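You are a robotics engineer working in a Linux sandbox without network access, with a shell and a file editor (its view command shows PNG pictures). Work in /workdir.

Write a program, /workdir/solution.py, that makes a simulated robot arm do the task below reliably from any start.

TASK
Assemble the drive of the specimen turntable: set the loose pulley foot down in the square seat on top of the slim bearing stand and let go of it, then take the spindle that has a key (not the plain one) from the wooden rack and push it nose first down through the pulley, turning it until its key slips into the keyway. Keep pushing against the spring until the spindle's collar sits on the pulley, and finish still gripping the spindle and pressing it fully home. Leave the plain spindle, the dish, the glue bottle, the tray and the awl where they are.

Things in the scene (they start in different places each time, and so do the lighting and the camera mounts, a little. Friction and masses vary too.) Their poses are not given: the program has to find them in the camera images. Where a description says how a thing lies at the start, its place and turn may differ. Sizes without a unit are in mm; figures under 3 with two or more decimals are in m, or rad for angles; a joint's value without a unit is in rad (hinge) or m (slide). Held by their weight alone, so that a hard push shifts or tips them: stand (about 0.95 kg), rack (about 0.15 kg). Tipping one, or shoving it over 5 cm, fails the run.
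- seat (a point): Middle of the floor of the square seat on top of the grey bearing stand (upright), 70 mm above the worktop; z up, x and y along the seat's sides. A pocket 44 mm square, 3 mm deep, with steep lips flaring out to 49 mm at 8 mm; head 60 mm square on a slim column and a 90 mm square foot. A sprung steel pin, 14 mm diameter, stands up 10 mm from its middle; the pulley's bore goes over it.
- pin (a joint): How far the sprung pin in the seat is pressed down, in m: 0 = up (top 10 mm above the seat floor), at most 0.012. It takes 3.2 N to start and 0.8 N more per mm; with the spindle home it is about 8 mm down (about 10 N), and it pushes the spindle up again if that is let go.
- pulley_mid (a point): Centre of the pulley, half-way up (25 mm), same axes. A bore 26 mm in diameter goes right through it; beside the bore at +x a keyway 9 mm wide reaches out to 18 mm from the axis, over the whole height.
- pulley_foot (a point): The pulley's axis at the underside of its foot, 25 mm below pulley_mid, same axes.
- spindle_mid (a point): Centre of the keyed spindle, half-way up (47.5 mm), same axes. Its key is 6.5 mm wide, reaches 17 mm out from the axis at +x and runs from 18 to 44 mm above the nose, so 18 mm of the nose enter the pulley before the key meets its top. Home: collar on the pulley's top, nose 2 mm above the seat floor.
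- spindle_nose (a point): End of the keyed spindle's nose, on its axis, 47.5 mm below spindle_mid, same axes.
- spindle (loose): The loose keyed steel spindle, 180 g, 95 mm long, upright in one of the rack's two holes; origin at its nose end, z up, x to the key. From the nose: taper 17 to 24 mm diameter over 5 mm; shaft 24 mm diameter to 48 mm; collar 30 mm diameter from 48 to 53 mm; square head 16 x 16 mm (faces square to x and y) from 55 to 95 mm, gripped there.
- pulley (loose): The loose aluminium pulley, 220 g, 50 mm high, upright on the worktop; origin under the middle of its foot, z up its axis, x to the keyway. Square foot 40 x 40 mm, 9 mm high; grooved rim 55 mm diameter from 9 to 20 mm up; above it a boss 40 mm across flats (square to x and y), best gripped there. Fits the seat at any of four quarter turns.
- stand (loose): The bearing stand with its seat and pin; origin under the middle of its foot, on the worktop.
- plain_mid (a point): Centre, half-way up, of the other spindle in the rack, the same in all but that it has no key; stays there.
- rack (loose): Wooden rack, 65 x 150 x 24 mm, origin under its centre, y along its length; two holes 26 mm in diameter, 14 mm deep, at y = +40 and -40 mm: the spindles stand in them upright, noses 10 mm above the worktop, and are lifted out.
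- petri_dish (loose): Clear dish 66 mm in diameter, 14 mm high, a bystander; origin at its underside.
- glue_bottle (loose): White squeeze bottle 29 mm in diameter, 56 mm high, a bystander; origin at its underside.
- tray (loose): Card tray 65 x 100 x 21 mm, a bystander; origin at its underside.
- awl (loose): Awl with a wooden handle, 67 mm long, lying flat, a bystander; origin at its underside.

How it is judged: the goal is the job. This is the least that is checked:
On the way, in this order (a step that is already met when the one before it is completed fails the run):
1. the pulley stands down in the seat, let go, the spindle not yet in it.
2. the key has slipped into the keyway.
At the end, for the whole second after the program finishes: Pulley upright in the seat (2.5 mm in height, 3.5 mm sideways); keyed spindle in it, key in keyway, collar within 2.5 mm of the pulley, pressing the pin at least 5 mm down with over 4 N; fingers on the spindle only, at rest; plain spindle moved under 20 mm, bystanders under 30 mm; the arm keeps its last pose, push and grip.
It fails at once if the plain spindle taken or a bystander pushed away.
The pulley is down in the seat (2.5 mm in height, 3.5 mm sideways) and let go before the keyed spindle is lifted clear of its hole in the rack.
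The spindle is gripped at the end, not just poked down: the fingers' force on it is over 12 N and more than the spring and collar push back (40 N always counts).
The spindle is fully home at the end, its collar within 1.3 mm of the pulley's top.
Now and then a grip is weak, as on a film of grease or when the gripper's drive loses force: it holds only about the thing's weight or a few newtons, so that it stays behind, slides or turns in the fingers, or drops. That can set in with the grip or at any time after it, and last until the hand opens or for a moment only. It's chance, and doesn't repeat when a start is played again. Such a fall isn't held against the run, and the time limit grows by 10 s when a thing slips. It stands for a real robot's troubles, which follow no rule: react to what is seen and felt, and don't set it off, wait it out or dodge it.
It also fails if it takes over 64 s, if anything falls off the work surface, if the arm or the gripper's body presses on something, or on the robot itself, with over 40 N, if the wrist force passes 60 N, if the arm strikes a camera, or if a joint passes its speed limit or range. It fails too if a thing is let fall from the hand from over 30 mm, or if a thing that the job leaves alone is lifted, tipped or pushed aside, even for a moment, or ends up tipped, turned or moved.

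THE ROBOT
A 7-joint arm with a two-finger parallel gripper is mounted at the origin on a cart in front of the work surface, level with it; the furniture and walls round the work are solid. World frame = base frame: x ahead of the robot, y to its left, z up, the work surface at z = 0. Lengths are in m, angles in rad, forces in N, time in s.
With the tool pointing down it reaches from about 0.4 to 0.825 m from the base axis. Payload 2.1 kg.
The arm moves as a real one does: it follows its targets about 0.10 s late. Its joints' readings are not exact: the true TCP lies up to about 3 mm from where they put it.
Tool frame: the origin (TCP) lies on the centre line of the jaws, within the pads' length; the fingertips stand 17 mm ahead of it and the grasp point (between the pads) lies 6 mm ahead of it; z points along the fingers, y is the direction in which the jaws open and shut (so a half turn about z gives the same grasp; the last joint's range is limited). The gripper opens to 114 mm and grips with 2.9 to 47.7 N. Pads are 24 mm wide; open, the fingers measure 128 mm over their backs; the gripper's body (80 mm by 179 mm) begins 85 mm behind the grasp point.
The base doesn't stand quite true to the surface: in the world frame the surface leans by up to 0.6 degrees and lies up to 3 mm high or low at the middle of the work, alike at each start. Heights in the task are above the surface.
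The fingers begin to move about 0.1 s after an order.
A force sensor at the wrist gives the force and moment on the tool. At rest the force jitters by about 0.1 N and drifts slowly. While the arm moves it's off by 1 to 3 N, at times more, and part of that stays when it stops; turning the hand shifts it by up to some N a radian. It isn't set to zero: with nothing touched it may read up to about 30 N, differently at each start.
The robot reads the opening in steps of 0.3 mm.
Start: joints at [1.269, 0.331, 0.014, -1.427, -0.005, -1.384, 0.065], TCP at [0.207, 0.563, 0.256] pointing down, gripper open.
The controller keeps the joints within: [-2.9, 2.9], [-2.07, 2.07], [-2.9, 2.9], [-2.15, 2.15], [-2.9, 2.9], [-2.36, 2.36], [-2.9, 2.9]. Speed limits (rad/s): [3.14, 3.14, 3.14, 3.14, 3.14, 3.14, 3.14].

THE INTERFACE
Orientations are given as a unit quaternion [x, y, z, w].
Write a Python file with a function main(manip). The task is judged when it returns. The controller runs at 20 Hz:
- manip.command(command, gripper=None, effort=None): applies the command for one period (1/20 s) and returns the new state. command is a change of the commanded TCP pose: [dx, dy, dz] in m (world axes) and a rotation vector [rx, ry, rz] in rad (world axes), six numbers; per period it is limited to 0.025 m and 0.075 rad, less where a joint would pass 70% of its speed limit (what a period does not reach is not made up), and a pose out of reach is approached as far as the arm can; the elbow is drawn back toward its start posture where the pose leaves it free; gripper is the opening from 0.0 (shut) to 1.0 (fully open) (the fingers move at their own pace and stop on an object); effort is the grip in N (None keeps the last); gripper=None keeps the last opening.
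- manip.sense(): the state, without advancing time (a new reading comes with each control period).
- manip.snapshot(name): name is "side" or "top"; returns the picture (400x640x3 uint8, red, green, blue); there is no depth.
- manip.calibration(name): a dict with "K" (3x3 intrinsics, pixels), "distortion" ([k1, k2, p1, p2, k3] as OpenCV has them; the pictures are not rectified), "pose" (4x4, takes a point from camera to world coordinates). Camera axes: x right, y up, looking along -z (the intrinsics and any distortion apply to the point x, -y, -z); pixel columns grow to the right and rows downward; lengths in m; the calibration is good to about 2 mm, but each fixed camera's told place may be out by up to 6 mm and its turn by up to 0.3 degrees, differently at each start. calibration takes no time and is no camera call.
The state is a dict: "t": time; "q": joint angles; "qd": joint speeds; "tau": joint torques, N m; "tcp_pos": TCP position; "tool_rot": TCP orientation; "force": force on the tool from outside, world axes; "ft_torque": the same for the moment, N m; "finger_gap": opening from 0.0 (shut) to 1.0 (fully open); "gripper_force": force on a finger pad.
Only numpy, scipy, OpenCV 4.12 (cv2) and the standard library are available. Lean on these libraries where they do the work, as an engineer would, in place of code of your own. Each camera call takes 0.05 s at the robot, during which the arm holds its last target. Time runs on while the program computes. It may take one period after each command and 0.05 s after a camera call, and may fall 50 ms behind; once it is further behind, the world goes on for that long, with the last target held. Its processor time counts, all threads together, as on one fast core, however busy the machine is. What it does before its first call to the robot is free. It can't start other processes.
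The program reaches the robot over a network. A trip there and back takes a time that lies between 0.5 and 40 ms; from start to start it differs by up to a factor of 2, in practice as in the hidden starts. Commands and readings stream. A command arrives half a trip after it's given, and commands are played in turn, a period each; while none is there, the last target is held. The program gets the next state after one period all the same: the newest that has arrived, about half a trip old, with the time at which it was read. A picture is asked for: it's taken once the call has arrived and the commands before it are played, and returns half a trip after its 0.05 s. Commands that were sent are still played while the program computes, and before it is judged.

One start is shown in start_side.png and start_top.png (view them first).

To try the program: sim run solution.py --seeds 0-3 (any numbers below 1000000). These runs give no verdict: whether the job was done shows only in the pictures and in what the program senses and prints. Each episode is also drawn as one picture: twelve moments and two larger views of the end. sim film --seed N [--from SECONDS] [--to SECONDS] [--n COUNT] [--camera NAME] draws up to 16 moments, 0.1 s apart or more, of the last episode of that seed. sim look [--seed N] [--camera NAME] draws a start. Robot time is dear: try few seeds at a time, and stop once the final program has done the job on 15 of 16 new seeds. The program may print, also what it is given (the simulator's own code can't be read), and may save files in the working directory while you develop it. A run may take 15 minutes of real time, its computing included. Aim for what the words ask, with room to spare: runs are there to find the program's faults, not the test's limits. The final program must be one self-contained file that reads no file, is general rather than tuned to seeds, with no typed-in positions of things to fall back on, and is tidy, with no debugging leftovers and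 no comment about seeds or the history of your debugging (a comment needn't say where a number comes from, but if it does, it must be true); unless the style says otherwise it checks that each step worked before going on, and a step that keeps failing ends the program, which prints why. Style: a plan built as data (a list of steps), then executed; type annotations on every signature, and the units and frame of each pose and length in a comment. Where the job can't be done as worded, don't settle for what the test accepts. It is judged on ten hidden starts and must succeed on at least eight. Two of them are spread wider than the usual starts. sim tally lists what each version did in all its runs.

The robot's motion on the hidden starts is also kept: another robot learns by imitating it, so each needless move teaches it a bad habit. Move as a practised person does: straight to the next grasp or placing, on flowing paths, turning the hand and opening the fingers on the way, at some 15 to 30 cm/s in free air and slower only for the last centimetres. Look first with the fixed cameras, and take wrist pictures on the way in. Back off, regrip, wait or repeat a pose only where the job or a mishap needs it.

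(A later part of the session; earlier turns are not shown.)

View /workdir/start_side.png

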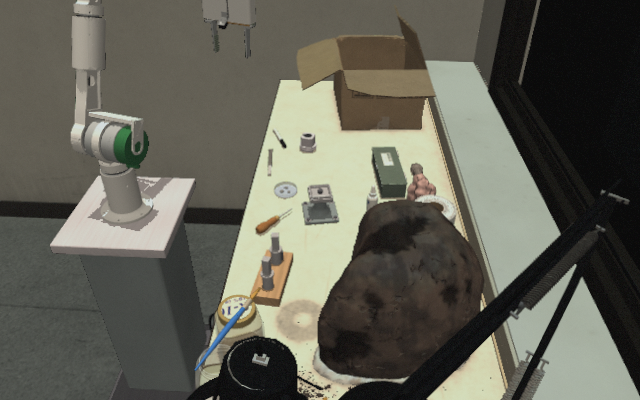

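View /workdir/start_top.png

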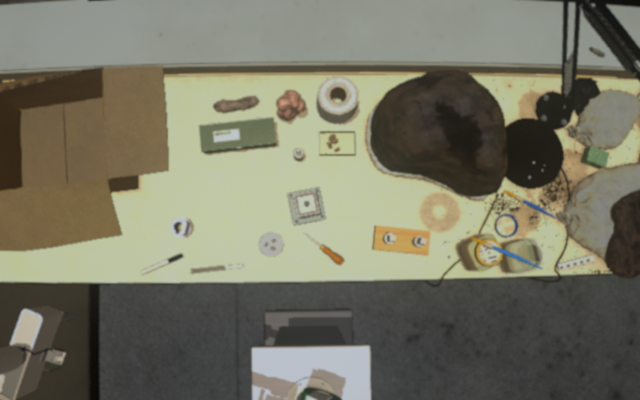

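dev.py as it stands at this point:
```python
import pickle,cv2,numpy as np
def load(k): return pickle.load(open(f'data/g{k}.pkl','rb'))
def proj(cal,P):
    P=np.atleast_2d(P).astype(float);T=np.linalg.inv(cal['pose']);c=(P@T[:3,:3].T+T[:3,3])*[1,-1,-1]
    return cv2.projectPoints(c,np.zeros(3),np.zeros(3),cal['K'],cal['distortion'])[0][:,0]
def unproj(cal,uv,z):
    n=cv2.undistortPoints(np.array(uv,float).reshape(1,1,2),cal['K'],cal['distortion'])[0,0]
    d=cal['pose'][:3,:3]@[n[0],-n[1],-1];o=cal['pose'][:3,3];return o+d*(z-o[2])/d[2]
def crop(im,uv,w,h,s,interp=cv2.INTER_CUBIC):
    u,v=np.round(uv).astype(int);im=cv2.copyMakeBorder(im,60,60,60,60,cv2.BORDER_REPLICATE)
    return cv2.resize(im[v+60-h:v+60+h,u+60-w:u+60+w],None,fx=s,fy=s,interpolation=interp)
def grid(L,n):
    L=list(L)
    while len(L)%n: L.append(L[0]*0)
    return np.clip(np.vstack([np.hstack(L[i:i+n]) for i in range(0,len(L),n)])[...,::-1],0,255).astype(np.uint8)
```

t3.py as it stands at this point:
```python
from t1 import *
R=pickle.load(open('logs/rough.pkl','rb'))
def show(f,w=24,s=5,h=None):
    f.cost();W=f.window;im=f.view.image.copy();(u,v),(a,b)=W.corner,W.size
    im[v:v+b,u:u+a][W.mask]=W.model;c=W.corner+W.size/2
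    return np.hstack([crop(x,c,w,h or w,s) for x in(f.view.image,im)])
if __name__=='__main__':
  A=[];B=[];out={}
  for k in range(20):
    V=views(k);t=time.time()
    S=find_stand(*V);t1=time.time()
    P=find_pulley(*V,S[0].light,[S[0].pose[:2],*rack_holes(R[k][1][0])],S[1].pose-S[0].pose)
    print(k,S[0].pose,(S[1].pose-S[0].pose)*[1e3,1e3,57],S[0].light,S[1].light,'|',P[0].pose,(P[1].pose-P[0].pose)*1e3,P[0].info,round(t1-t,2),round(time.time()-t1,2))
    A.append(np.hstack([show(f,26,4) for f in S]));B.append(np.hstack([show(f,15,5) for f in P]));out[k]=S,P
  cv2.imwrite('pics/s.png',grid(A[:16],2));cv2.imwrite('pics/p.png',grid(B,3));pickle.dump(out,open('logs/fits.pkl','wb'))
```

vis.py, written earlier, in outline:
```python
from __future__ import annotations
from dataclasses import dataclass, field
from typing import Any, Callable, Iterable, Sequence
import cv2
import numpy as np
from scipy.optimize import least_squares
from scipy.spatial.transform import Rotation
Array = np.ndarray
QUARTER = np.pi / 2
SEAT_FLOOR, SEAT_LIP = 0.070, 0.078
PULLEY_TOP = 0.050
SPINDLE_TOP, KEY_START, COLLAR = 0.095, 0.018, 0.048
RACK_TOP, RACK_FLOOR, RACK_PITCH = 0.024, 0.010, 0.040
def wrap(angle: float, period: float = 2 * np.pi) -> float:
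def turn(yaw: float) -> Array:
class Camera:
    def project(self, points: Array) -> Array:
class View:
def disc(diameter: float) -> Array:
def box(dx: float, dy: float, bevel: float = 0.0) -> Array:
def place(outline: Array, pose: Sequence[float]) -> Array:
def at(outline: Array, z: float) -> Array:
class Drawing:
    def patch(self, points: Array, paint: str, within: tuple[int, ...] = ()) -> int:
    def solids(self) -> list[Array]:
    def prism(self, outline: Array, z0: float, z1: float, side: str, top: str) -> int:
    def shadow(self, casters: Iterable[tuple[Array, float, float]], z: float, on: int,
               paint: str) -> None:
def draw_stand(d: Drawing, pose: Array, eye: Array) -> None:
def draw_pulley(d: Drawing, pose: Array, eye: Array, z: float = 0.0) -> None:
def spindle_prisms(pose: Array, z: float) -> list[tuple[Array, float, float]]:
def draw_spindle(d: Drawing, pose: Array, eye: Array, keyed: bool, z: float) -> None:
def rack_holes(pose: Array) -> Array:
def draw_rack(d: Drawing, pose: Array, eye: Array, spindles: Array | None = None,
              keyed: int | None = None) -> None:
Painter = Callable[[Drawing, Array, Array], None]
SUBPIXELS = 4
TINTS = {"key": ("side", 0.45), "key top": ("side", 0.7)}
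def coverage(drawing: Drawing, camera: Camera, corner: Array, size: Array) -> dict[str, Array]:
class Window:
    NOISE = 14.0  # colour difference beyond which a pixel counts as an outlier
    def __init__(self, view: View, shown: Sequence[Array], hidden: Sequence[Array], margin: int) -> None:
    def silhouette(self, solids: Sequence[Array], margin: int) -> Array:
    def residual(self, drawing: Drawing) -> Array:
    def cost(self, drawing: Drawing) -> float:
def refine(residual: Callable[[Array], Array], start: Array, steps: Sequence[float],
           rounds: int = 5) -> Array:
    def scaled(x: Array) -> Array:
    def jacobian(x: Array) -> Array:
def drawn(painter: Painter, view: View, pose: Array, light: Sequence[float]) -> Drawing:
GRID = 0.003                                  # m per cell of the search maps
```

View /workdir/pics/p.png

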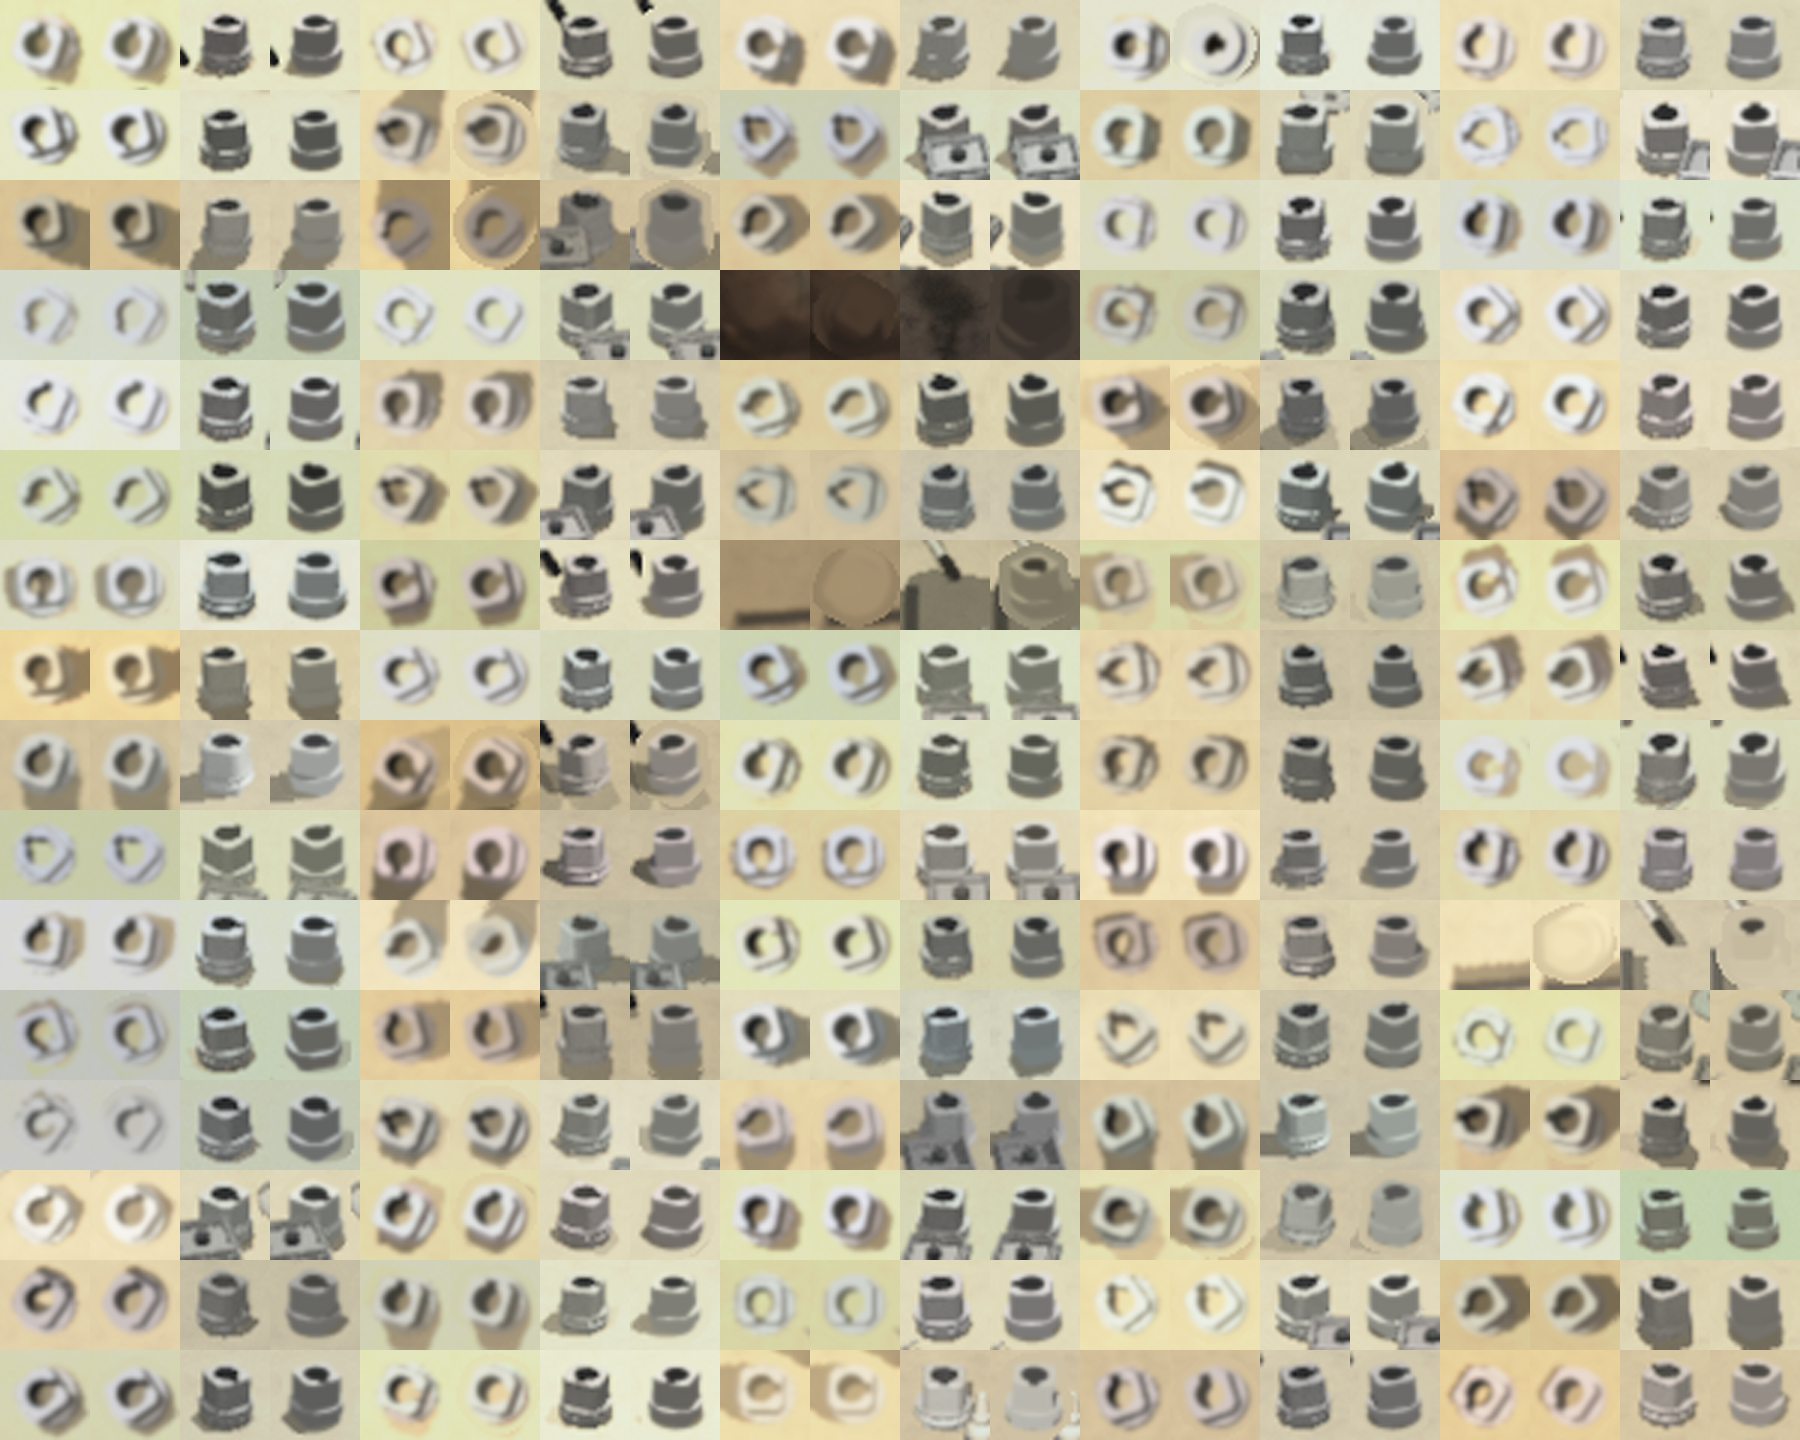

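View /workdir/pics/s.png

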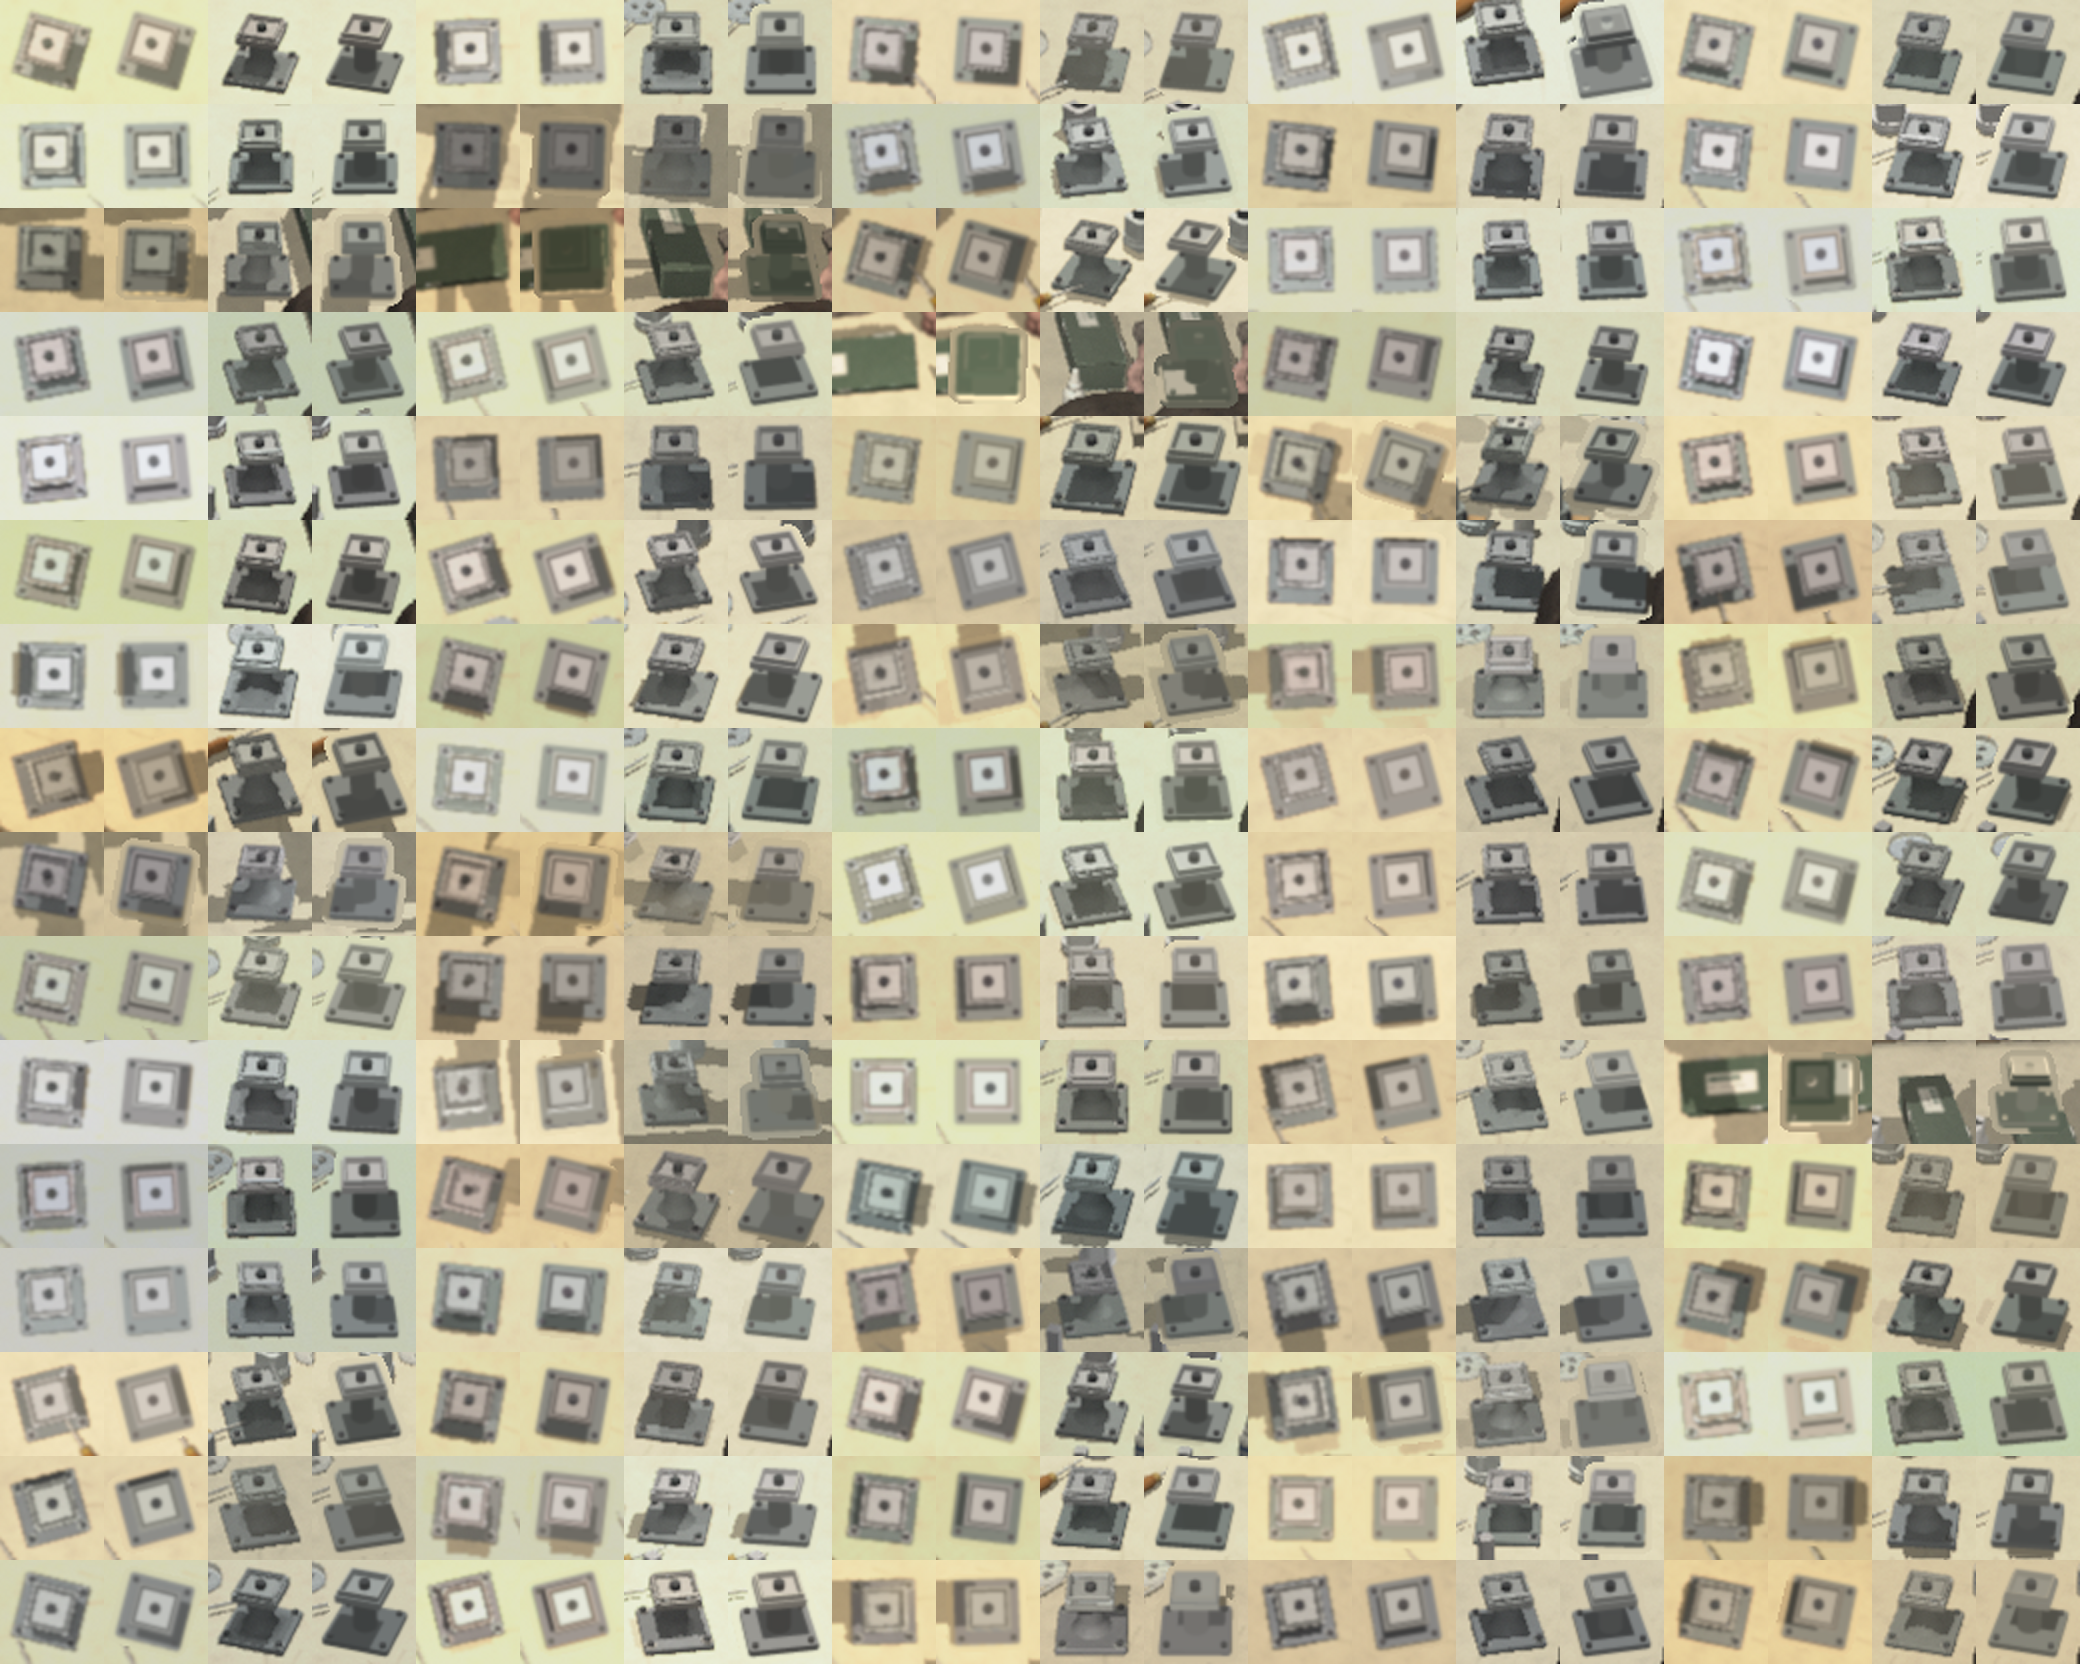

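```bash
cd /workdir; python - <<'E'
from dev import *
A=[]
for k in(103,111,117,132,151,154,125,140,159,106):
    d=load(k);A.append(np.hstack([cv2.resize(d['top'][0][120:300,150:480],None,fx=2,fy=2,interpolation=cv2.INTER_CUBIC),cv2.resize(d['side'][0][120:300,225:385],None,fx=2,fy=2,interpolation=cv2.INTER_CUBIC)]))
cv2.imwrite('pics/s.png',grid(A,2))
E
```

View /workdir/pics/s.png

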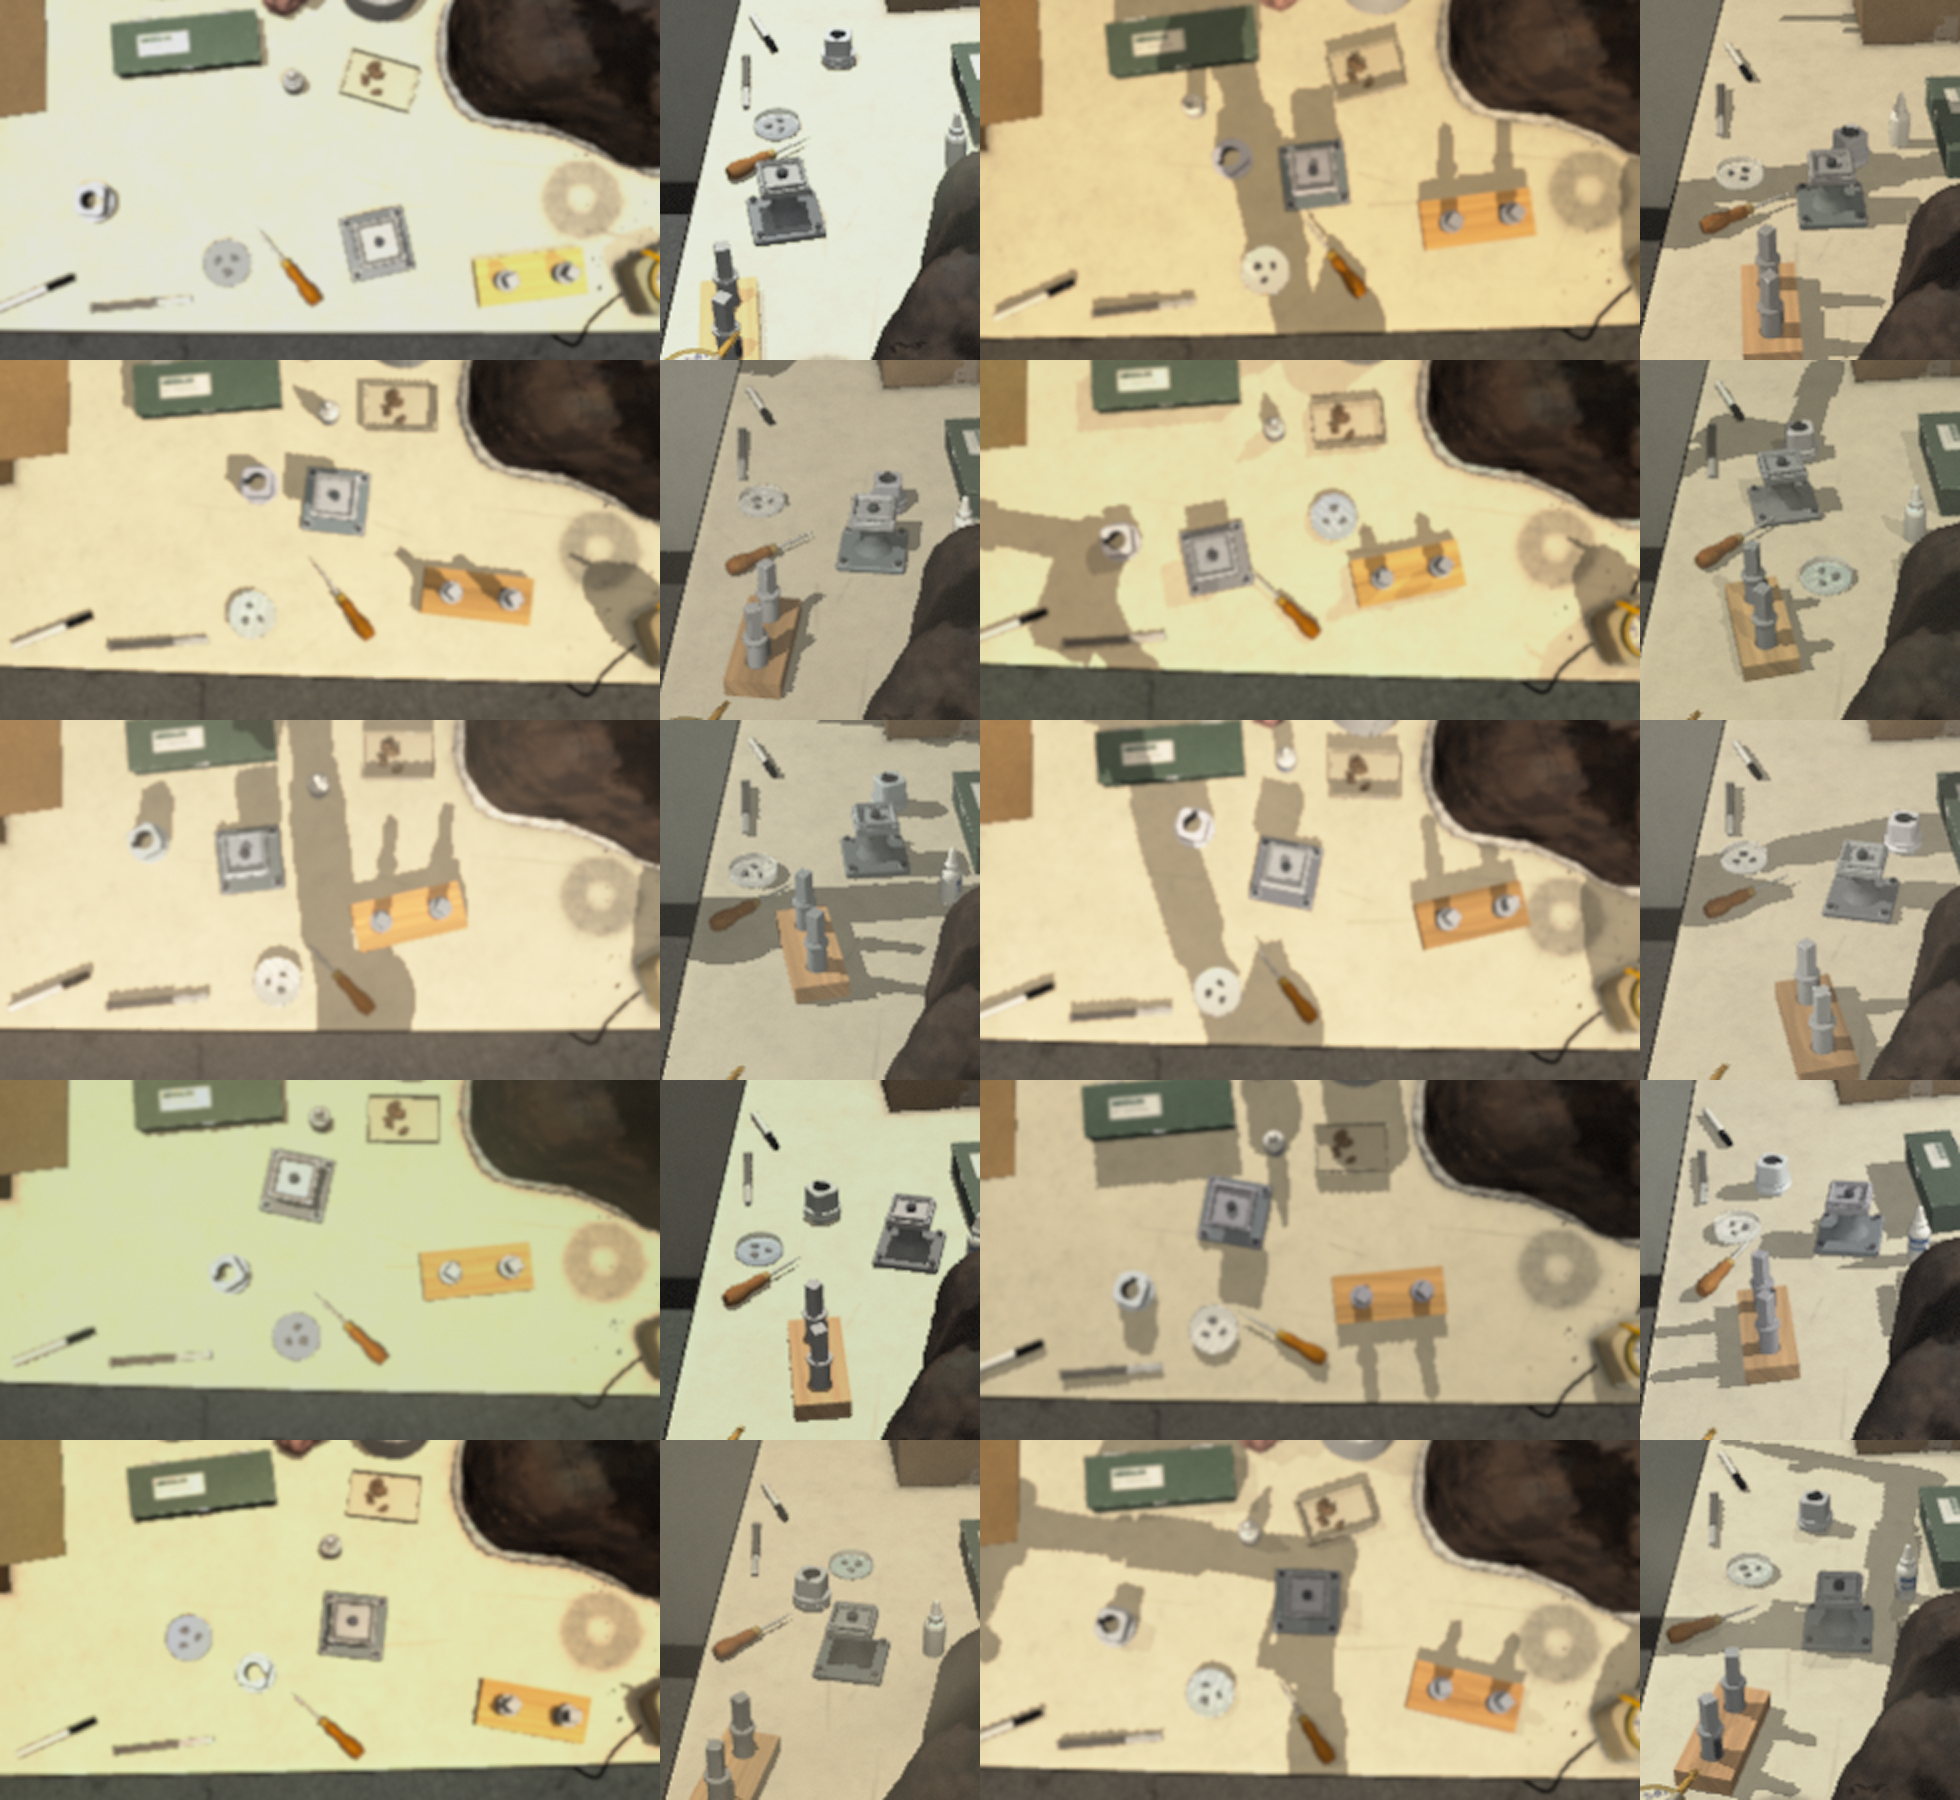

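```bash
cd /workdir; cat > t8.py <<'E'
from t3 import *
import vis
from multiprocessing import Pool
def one(k):
    V=views(k);T,S=V;y4=np.arange(4)*QUARTER/4;y1=np.array([.3]);y2=np.array([.4,2.7])
    st=[likeness(*a).max(0) for a in((T,draw_stand,.04,.052,y4),(S,draw_stand,.06,.05,y4),(T,draw_stand,.078,.018,y1),(S,draw_stand,.075,.018,y1),(T,draw_stand,.078,.03,y4))]
    pu=[likeness(*a).max(0) for a in((S,draw_pulley,.05,.026,y2),(S,draw_pulley,.05,.018,y1),(T,draw_pulley,.05,.02,y2),(T,draw_pulley,.04,.033,y2),(S,draw_pulley,.035,.04,y2))]
    return np.array(st),np.array(pu)
ks=list(range(20))+list(range(100,180))
r=Pool(4).map(one,ks)
import itertools
xy=np.indices(r[0][0][0].shape).transpose(1,2,0)*GRID+SEARCH[0]
dil=lambda M,n:np.array([cv2.dilate(m,np.ones((n,n))) for m in M])
def test(i,n,excl=None):
    Ms=[dil(x[i],n) for x in r];pos=[]
    for j,M in enumerate(Ms):
        if excl is not None: M[:,np.linalg.norm(xy-excl[j],axis=2)<.06]=-1
        t=M.mean(0);pos.append(xy.reshape(-1,2)[t.argmax()])
    print(np.min(pos,0),np.max(pos,0))
    far=[np.linalg.norm(xy-p,axis=2)>.05 for p in pos];out=[]
    for w in itertools.product((0,1),repeat=5):
        if not sum(w):continue
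        m=[]
        for M,f in zip(Ms,far):
            t=np.tensordot(np.array(w,np.float32)/sum(w),M,1);m.append(t[~f].max()-t[f].max())
        out.append((np.sort(m)[:4].mean(),w,np.sort(m)[:4],[ks[j] for j in np.argsort(m)[:4]]))
    for o in sorted(out,key=lambda o:-o[0])[:6]:print(o)
    return pos
p=test(0,7);test(1,7,p)
E
OMP_NUM_THREADS=1 python t8.py
```

```text
[ 0.411 -0.117] [0.609 0.138]
(np.float32(0.24835837), (0, 1, 1, 1, 1), array([0.229, 0.246, 0.25 , 0.269], dtype=float32), [111, 140, 151, 117])
(np.float32(0.2479872), (0, 0, 1, 0, 1), array([0.238, 0.246, 0.254, 0.254], dtype=float32), [156, 154, 140, 18])
(np.float32(0.23993158), (0, 1, 1, 0, 1), array([0.233, 0.236, 0.245, 0.245], dtype=float32), [111, 117, 18, 135])
(np.float32(0.21463299), (1, 0, 1, 1, 1), array([0.192, 0.214, 0.219, 0.234], dtype=float32), [111, 140, 151, 156])
(np.float32(0.20844941), (0, 0, 1, 1, 1), array([0.182, 0.207, 0.208, 0.236], dtype=float32), [156, 140, 151, 174])
(np.float32(0.20553169), (1, 1, 1, 1, 1), array([0.172, 0.213, 0.213, 0.224], dtype=float32), [111, 132, 117, 154])
[0.363 0.081] [0.726 0.381]
(np.float32(0.04276687), (1, 1, 1, 0, 1), array([-0.022, -0.007,  0.089,  0.111], dtype=float32), [154, 132, 117, 151])
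(np.float32(0.027173996), (1, 1, 1, 1, 1), array([0.009, 0.013, 0.042, 0.045], dtype=float32), [154, 132, 109, 128])
(np.float32(0.026692703), (0, 1, 1, 0, 1), array([-0.084,  0.014,  0.083,  0.093], dtype=float32), [154, 132, 117, 128])
(np.float32(0.018252015), (1, 1, 0, 1, 1), array([-0.014, -0.007,  0.04 ,  0.054], dtype=float32), [132, 154, 151, 177])
(np.float32(0.015887365), (1, 1, 0, 0, 1), array([-0.058, -0.03 ,  0.073,  0.079], dtype=float32), [154, 132, 117, 141])
(np.float32(0.012876615), (1, 0, 1, 0, 1), array([-0.027, -0.021,  0.026,  0.074], dtype=float32), [132, 154, 117, 151])
```

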